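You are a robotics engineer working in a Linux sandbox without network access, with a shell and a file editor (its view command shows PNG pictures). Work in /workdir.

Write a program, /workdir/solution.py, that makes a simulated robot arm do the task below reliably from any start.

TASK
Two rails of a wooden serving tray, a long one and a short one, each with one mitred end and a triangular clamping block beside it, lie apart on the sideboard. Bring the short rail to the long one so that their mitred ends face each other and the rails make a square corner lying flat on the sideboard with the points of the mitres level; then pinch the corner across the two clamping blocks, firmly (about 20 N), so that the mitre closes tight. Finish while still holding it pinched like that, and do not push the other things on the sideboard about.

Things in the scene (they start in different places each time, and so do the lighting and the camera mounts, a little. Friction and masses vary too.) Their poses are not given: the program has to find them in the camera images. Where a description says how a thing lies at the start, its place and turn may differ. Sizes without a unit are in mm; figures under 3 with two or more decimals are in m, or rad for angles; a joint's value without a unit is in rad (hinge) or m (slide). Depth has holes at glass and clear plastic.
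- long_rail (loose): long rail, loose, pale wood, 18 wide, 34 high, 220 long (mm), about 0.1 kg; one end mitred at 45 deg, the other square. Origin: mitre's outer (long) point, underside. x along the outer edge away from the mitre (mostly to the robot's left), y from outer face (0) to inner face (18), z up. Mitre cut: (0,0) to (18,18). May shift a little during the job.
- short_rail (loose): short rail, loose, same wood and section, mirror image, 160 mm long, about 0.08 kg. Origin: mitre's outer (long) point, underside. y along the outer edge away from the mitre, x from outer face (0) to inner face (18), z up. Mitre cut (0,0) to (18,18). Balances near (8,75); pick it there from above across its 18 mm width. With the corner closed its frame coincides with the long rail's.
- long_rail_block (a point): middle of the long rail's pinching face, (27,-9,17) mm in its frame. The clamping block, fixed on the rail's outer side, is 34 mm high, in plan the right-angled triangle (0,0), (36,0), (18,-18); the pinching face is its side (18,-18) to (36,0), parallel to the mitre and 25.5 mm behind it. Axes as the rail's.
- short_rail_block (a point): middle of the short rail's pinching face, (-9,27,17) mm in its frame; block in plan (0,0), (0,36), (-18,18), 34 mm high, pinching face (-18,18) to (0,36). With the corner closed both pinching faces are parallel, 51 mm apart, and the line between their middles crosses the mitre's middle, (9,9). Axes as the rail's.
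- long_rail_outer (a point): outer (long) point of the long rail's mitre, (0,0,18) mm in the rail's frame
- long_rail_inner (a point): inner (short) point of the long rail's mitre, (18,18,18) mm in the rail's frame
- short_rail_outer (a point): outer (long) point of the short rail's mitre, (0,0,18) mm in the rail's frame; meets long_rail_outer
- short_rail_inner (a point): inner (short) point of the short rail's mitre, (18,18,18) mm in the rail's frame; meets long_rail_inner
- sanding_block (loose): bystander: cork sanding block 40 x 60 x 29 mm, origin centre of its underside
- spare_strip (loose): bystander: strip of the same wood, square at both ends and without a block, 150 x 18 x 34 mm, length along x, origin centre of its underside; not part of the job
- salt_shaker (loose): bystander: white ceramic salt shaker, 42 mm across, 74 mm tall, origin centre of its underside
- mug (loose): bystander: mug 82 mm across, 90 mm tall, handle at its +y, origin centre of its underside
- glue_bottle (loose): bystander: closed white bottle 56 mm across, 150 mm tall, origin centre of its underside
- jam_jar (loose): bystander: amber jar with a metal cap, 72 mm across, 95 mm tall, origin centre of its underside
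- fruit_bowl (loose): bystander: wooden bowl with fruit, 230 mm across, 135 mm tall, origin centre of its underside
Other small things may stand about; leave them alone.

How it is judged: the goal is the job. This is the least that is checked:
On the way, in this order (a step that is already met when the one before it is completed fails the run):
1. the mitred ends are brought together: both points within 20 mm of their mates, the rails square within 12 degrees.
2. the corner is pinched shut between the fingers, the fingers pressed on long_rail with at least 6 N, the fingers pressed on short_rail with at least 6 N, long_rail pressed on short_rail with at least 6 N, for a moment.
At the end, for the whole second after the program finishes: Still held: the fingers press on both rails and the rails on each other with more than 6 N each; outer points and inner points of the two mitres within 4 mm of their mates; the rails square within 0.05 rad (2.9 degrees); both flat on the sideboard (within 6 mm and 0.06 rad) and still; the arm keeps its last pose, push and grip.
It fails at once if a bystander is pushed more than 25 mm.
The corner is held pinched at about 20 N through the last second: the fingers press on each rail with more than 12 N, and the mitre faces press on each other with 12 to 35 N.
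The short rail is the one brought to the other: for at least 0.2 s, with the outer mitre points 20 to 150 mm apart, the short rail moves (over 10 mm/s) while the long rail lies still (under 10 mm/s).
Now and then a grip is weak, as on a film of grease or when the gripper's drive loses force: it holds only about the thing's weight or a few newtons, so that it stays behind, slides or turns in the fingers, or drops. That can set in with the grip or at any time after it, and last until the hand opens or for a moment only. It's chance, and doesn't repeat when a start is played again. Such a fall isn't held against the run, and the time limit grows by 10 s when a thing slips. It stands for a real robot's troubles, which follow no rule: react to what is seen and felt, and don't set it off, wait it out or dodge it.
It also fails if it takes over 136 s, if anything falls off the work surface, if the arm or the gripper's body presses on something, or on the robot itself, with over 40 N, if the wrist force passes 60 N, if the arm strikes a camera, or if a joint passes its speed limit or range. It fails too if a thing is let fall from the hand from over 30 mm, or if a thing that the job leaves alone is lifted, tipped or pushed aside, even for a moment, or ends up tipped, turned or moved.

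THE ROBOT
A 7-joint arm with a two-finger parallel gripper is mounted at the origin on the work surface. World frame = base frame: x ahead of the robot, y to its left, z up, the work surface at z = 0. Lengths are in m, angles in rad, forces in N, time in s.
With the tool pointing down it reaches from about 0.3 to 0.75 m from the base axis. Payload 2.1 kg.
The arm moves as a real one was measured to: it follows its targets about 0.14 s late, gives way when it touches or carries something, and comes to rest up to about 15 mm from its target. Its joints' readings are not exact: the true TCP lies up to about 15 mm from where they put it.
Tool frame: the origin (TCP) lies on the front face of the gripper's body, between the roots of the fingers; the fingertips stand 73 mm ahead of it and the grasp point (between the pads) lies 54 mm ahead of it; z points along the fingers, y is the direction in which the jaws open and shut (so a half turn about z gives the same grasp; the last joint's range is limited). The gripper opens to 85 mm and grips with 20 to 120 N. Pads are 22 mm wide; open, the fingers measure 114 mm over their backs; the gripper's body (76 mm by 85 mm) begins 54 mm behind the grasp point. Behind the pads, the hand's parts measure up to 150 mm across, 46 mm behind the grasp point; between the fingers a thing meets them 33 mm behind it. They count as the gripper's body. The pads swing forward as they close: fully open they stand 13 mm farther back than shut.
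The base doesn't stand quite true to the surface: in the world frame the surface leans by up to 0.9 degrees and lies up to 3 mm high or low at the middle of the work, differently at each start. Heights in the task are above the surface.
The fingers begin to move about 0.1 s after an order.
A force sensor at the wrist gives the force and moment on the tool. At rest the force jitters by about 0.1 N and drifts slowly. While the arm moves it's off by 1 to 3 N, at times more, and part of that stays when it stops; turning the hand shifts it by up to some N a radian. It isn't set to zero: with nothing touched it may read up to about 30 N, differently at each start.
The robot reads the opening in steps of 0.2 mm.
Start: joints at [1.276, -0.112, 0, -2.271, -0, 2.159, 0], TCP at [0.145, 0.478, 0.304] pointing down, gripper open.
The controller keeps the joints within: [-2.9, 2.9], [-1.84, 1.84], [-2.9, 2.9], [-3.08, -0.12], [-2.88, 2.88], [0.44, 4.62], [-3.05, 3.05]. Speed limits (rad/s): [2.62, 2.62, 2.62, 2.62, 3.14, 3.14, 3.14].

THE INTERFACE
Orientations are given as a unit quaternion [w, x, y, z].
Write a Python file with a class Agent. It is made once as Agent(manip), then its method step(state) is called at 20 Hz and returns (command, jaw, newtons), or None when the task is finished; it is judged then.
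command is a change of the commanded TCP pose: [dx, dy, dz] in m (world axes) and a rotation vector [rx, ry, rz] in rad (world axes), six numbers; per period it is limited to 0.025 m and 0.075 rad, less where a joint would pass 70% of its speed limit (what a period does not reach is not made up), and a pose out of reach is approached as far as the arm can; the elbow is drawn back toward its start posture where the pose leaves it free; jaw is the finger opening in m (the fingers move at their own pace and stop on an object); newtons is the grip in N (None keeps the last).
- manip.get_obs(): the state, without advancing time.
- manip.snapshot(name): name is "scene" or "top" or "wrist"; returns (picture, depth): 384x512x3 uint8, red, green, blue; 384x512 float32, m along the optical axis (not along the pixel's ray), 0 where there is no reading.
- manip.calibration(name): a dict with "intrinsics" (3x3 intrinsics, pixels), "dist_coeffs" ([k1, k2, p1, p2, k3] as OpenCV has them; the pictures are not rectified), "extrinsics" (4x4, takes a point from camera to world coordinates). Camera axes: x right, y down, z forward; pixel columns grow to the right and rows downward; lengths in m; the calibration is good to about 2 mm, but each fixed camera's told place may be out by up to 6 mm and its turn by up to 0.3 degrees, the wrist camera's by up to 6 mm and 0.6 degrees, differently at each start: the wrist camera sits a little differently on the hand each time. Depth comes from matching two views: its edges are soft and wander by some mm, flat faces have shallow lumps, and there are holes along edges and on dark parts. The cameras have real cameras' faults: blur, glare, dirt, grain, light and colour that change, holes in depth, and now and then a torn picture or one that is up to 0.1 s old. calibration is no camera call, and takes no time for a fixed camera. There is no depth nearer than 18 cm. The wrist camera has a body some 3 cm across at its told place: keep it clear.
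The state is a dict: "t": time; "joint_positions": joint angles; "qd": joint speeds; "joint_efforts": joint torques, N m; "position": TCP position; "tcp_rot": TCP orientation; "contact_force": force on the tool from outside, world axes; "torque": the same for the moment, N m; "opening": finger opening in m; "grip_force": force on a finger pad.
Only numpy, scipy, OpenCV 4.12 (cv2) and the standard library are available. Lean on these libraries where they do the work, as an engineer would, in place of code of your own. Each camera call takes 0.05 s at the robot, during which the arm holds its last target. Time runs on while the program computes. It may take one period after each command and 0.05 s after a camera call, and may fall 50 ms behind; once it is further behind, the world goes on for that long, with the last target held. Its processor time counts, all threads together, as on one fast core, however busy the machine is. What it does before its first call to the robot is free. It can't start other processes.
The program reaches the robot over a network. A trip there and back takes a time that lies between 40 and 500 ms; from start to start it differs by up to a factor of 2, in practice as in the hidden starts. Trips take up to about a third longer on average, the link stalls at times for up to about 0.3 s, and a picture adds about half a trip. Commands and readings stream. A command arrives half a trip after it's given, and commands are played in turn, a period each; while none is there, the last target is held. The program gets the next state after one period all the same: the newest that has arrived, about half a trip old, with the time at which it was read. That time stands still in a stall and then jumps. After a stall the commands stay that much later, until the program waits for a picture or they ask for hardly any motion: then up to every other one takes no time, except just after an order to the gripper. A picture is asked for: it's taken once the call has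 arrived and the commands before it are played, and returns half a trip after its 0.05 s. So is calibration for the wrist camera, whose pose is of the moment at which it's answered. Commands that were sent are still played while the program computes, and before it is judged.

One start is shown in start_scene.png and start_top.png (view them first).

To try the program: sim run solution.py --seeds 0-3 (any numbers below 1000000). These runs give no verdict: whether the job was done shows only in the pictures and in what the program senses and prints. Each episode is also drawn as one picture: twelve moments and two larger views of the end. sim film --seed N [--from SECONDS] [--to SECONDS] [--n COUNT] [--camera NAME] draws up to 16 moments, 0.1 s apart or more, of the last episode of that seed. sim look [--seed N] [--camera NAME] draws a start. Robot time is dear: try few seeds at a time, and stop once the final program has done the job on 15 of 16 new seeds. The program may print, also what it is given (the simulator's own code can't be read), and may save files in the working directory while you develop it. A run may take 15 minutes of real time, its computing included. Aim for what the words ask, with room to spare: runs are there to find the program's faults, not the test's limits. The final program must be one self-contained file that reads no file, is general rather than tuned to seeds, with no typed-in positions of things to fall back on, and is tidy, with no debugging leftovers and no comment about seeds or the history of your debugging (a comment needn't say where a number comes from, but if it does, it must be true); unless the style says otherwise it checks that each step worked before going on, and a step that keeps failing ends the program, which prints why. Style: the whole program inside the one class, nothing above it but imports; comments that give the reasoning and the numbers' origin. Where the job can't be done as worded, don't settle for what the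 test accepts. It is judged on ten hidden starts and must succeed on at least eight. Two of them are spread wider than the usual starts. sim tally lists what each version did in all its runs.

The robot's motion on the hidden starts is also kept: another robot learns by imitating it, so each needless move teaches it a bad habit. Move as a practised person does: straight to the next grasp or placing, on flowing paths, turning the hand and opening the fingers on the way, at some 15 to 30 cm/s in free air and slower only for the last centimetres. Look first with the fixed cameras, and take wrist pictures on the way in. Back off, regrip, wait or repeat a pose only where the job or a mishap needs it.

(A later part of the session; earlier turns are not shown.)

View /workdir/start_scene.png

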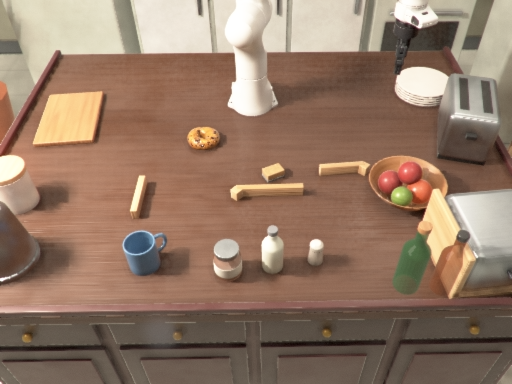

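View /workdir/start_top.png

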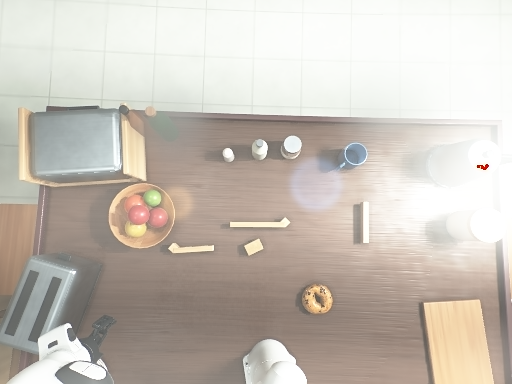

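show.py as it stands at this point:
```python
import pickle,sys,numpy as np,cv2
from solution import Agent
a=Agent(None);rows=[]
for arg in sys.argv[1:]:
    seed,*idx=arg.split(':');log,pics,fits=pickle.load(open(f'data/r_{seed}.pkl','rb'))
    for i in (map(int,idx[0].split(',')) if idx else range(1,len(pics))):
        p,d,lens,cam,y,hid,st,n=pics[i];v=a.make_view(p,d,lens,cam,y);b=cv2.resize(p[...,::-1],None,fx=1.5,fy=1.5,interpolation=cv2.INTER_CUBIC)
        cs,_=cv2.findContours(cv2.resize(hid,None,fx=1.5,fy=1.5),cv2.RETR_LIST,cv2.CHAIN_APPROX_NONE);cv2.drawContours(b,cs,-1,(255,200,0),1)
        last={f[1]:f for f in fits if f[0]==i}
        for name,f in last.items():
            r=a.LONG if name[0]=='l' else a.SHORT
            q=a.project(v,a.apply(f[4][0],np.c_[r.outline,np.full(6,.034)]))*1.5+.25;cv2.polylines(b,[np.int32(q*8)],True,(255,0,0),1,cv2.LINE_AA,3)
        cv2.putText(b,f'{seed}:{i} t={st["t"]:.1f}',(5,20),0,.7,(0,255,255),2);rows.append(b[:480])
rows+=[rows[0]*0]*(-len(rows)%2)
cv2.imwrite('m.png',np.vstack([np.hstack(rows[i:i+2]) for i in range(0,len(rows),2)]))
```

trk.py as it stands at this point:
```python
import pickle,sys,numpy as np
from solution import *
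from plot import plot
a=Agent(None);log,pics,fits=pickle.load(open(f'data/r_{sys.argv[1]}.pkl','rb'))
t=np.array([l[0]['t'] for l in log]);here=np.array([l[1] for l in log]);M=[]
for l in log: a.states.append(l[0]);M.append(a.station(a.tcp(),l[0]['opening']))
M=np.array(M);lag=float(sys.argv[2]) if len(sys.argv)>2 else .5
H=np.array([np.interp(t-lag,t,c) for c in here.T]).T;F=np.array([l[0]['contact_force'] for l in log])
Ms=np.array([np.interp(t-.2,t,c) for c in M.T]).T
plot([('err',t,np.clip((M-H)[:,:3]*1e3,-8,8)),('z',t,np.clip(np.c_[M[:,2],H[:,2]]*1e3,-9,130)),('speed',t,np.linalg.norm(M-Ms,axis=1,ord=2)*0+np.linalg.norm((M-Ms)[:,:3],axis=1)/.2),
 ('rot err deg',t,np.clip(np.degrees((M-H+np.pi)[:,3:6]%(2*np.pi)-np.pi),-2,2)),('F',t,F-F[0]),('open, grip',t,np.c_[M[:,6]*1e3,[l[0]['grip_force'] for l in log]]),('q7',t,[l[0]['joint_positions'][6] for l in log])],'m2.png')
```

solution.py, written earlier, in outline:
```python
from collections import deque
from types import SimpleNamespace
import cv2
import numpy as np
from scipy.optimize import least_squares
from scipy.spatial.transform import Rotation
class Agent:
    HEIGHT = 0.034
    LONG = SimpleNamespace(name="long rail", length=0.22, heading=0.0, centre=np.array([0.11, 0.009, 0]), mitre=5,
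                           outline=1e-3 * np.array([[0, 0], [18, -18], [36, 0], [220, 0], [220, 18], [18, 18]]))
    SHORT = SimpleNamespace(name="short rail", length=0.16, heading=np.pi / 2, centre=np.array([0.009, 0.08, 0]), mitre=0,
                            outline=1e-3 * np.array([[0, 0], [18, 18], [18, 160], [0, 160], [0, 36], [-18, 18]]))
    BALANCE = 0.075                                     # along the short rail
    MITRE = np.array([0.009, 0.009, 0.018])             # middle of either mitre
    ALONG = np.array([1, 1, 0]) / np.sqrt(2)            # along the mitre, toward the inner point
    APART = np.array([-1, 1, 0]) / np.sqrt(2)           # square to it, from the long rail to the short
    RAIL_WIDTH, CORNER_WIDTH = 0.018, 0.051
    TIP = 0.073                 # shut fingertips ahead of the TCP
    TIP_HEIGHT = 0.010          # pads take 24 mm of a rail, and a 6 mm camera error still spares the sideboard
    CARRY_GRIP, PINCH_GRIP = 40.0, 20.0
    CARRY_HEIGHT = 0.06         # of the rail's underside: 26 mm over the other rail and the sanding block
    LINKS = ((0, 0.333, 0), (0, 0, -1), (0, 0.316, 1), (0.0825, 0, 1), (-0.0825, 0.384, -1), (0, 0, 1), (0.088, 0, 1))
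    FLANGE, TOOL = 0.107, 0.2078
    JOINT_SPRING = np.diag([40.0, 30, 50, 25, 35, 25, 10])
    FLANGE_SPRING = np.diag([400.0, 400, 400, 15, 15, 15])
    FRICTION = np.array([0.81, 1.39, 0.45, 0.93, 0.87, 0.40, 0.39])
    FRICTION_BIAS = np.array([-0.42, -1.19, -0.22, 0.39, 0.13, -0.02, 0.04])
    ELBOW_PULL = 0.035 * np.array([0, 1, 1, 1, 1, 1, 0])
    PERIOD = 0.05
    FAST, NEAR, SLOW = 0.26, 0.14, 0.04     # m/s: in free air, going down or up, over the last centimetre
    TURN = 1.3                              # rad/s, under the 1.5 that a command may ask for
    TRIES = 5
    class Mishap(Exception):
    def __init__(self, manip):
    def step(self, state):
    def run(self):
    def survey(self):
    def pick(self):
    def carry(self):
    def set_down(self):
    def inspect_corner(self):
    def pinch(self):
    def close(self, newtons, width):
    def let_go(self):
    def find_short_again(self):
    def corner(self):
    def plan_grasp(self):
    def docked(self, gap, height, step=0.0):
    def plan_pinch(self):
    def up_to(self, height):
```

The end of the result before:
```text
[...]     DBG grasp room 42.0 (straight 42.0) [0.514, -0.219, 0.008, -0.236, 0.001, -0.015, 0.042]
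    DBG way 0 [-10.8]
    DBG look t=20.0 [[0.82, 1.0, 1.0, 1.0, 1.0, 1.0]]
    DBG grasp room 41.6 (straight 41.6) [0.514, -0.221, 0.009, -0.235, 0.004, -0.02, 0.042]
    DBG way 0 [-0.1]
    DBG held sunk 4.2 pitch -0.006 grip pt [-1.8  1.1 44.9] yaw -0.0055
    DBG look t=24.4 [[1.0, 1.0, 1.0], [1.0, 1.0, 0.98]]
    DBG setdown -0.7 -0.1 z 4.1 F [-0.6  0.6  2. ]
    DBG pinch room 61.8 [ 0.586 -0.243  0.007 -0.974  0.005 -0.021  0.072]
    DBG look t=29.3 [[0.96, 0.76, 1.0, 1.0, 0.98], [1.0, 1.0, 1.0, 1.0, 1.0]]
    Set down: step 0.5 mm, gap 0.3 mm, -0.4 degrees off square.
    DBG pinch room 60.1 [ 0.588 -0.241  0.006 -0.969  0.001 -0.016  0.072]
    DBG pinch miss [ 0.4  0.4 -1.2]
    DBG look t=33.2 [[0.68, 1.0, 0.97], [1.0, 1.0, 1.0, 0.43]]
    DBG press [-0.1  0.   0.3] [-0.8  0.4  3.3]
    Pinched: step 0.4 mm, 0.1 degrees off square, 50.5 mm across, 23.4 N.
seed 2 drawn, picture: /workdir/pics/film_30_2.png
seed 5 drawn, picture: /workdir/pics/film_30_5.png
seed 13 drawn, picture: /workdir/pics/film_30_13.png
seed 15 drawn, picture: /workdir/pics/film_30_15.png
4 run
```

```bash
cd /workdir; python3 show.py 13:2,3 15:1,2,3,5,6,7; sim film --seed 13 --from 6.5 --to 10 --n 12; sim film --seed 15 --from 7.8 --to 10 --n 12 --camera wrist; python3 trk.py 15 .6
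```

View /workdir/m.png

View /workdir/m2.png

```text
picture: /workdir/pics/part_0_13.png
picture: /workdir/pics/part_1_15.png
```

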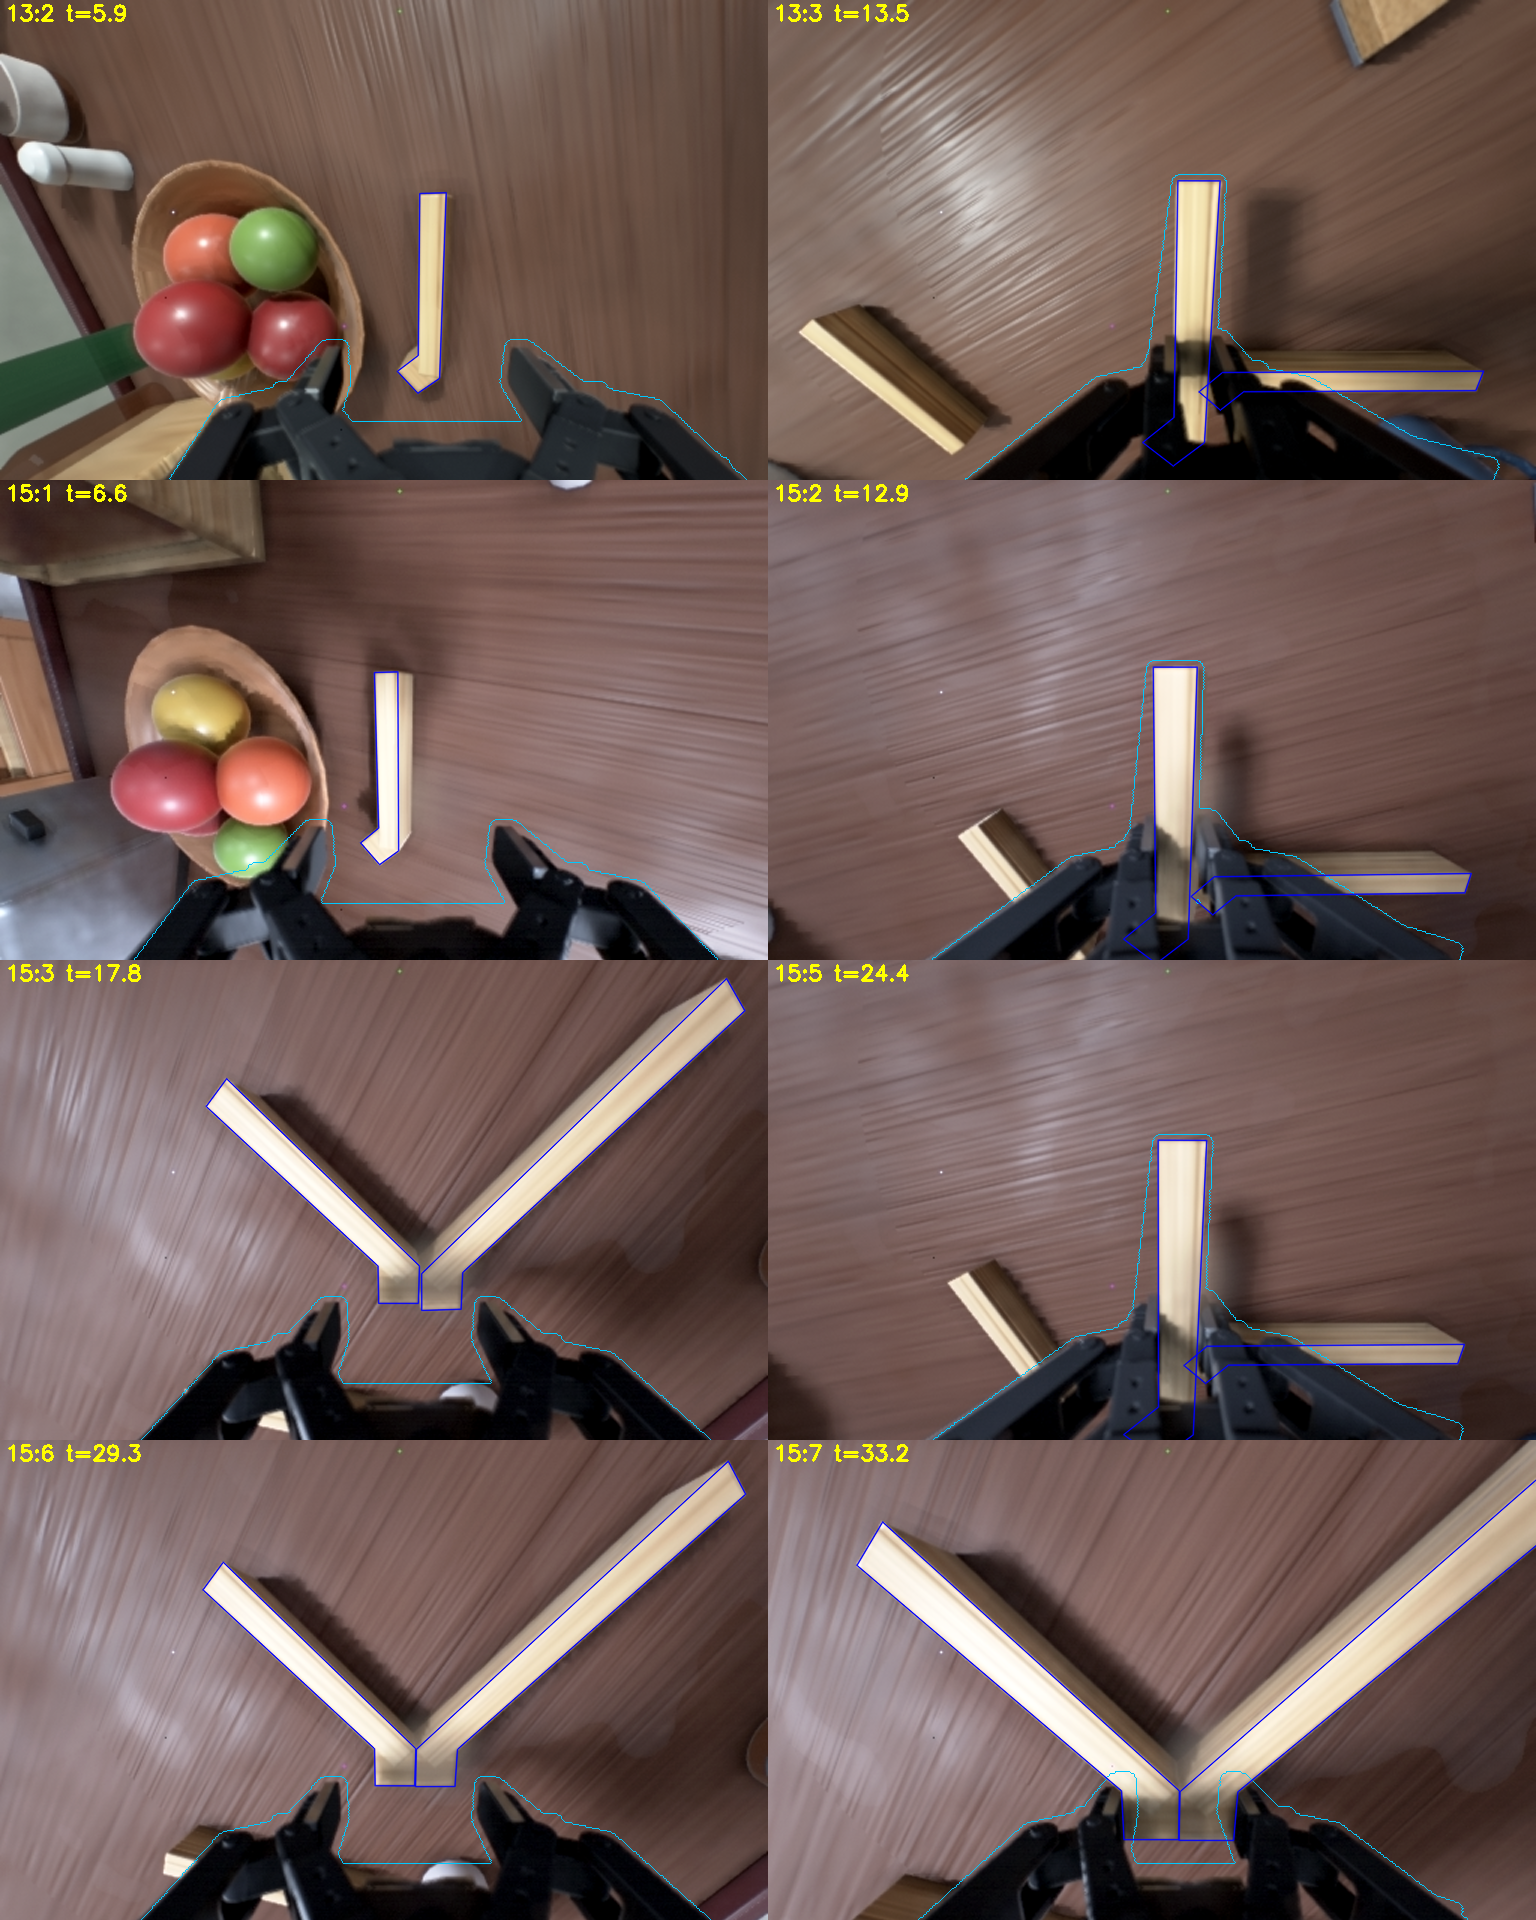

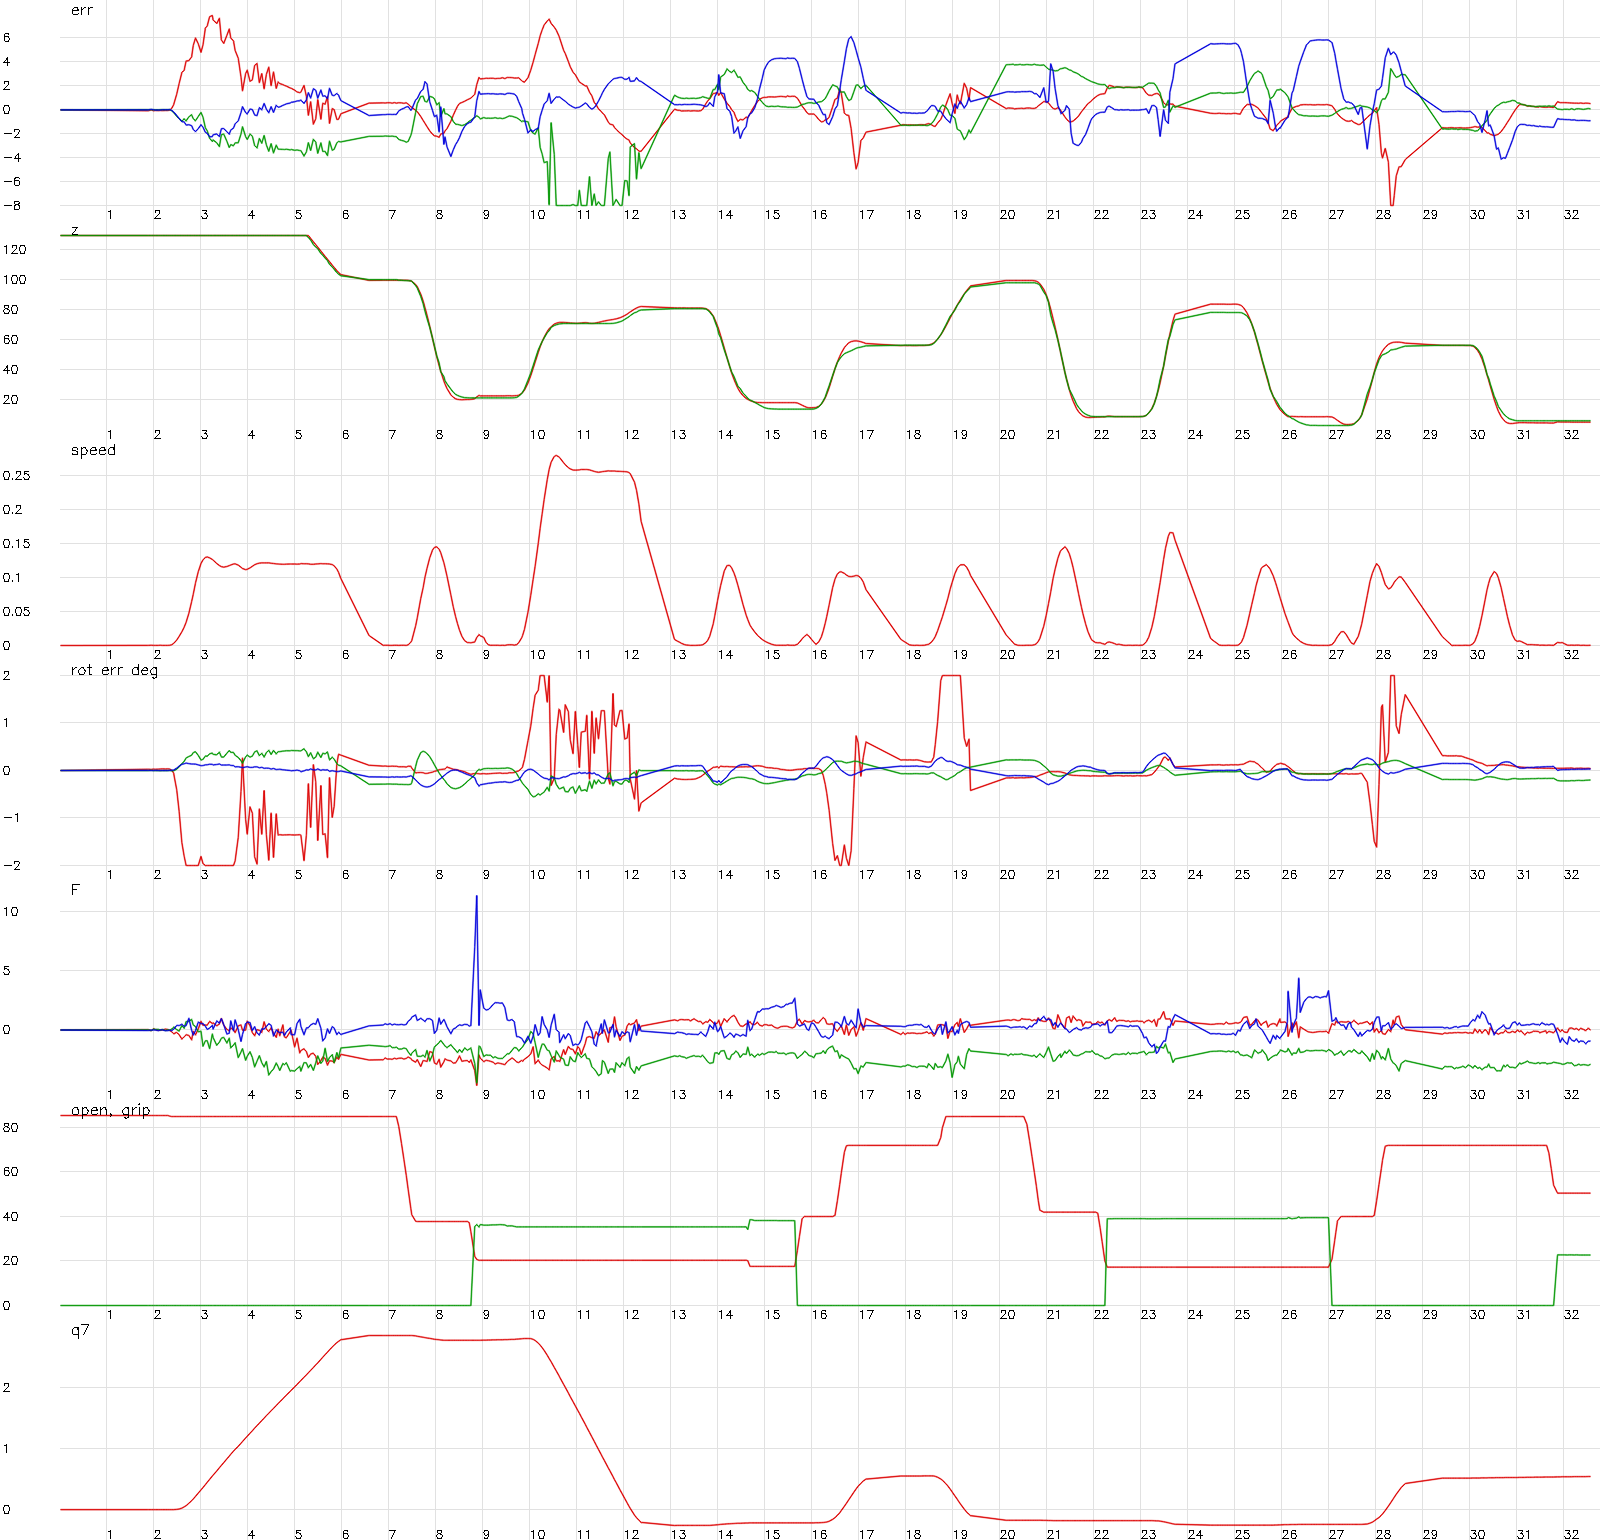

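View /workdir/pics/part_0_13.png

```bash
cd /workdir; cat > an.py <<'E'
import pickle,sys,numpy as np
from solution import *
np.set_printoptions(precision=1,suppress=True,linewidth=170)
a=Agent(None);inv=np.linalg.inv
def tcp(st): a.states.append(st);return a.tcp()
def d(A,B): X=inv(A)@B;return np.r_[(a.apply(X,a.MITRE)-a.MITRE)*1e3,a.yaw(X)*1e3]
for seed in sys.argv[1:]:
    log,pics,fits=pickle.load(open(f'data/r_{seed}.pkl','rb'))
    for i in range(1,len(pics)-1):
        n=pics[i][7]
        if n<len(log) and log[n][4] and pics[i+1][7]!=n and not log[pics[i+1][7]-1][4]:
            F={f[1][0]:f[4][0] for f in fits if f[0]==i};G={f[1][0]:f[4][0] for f in fits if f[0]==i+1}
            if len(G)<2: continue
            m=next(k for k in range(n,len(log)) if not log[k][4]);ih=inv(tcp(pics[i][6]))@F['s']
            S=tcp(log[m][0])@ih
            print(seed,'open %.1f'%(pics[i][6]['opening']*1e3),'pred',d(F['l'],S),'long moved',d(F['l'],G['l']),'short moved',d(S,G['s']),'final',d(G['l'],G['s']))
E
python3 an.py 4 5 2 13 15; cat > dbg13.py <<'E'
import pickle,numpy as np
from solution import *
a=Agent(None);log,pics,fits=pickle.load(open('data/r_13.pkl','rb'))
for f in fits:
    if f[0] in(1,2) and f[1][0]=='s':print(f[0],f[4][0][:2,3].round(4),round(a.yaw(f[4][0]),3),f[4][1].round(2))
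E
python3 dbg13.py
```

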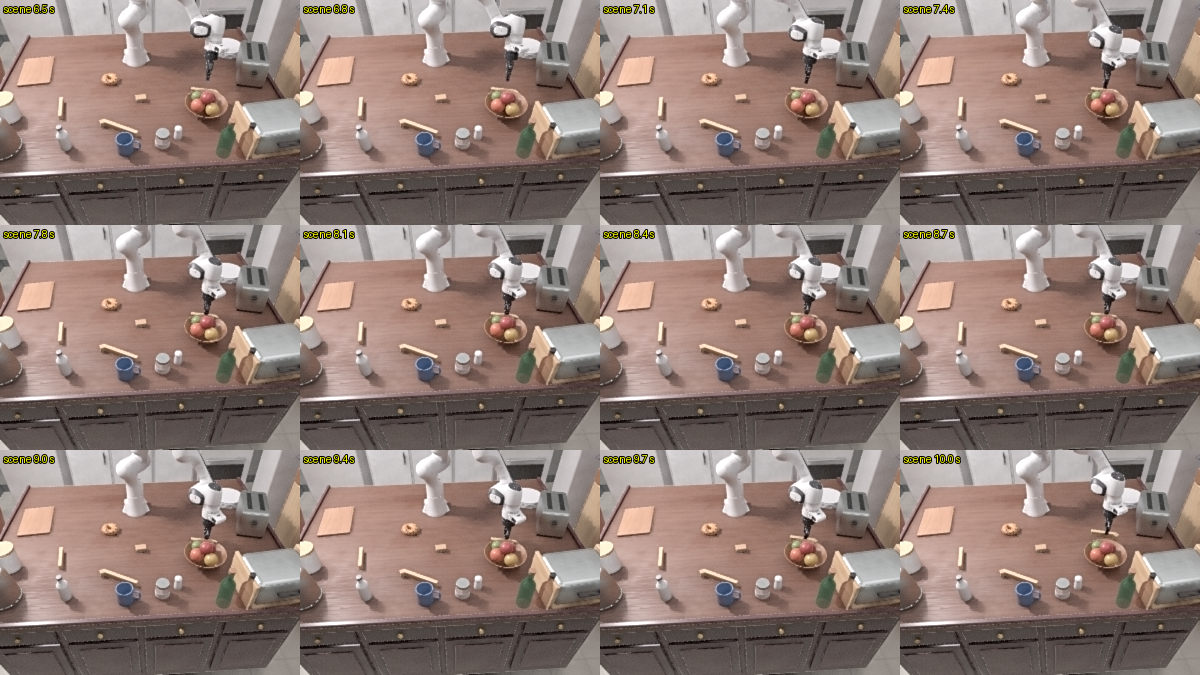

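```text
4 open 17.4 pred [-1.7  0.6 -0.4 -0. ] long moved [ 0.1  1.1 -0.4 -1.4] short moved [1.8 1.  0.1 0.5] final [ 0.1  0.5 -0.   1.9]
5 open 17.2 pred [-0.4  0.   0.1  0.4] long moved [ 0.9 -1.6  0.2  6.1] short moved [ 2.7 -0.3  0.1  4.5] final [ 1.4  1.3 -0.  -1.2]
2 open 16.9 pred [-0.2 -0.3  1.2  1.1] long moved [-0.4 -0.4 -0.2  0.1] short moved [ 1.1  0.4 -1.3 -2.2] final [ 1.2  0.5 -0.  -1.1]
13 open 16.7 pred [-0.3  0.9 -2.   0.6] long moved [ 0.2 -1.4 -2.1  2.3] short moved [ 2.7 -0.9 -0.1 -4.3] final [ 2.1  1.3 -0.  -6. ]
13 open 17.2 pred [-0.  -0.   0.4  0.1] long moved [ 2.3 -2.   0.8 -2.7] short moved [ 3.5 -0.9  0.4 -0.3] final [ 1.1  1.1 -0.   2.5]
15 open 20.3 pred [ 0.3 -0.7  2.5  1. ] long moved [ 3.2 -6.8 -0.8 35.3] short moved [ 5.2 -1.2 -3.3  0.1] final [  2.4   4.8   0.  -34.3]
15 open 17.2 pred [-0.8 -0.2  4.1 -1.2] long moved [ 1.6 -1.6 -0.7  7.4] short moved [ 2.6 -0.8 -4.8  0.8] final [ 0.1  0.6 -0.  -7.8]
1 [ 0.3893 -0.4278] -1.441 [0.82 1.   1.   1.   0.3  0.  ]
1 [ 0.5604 -0.4235] 1.701 [0.5  1.   0.93 1.   0.33 0.  ]
1 [0.3593 0.3255] -0.251 [0.17 0.87 0.8  0.94 0.   0.  ]
1 [0.4179 0.4797] 2.887 [1.   1.   0.8  1.   0.33 1.  ]
1 [0.6337 0.4962] -1.477 [1.   0.91 0.   0.29 0.03 1.  ]
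1 [0.8036 0.4966] 1.682 [0.01 0.23 1.   0.84 0.5  0.83]
2 [0.4041 0.4805] 2.899 [1.   1.   1.   1.   0.83 1.  ]
```

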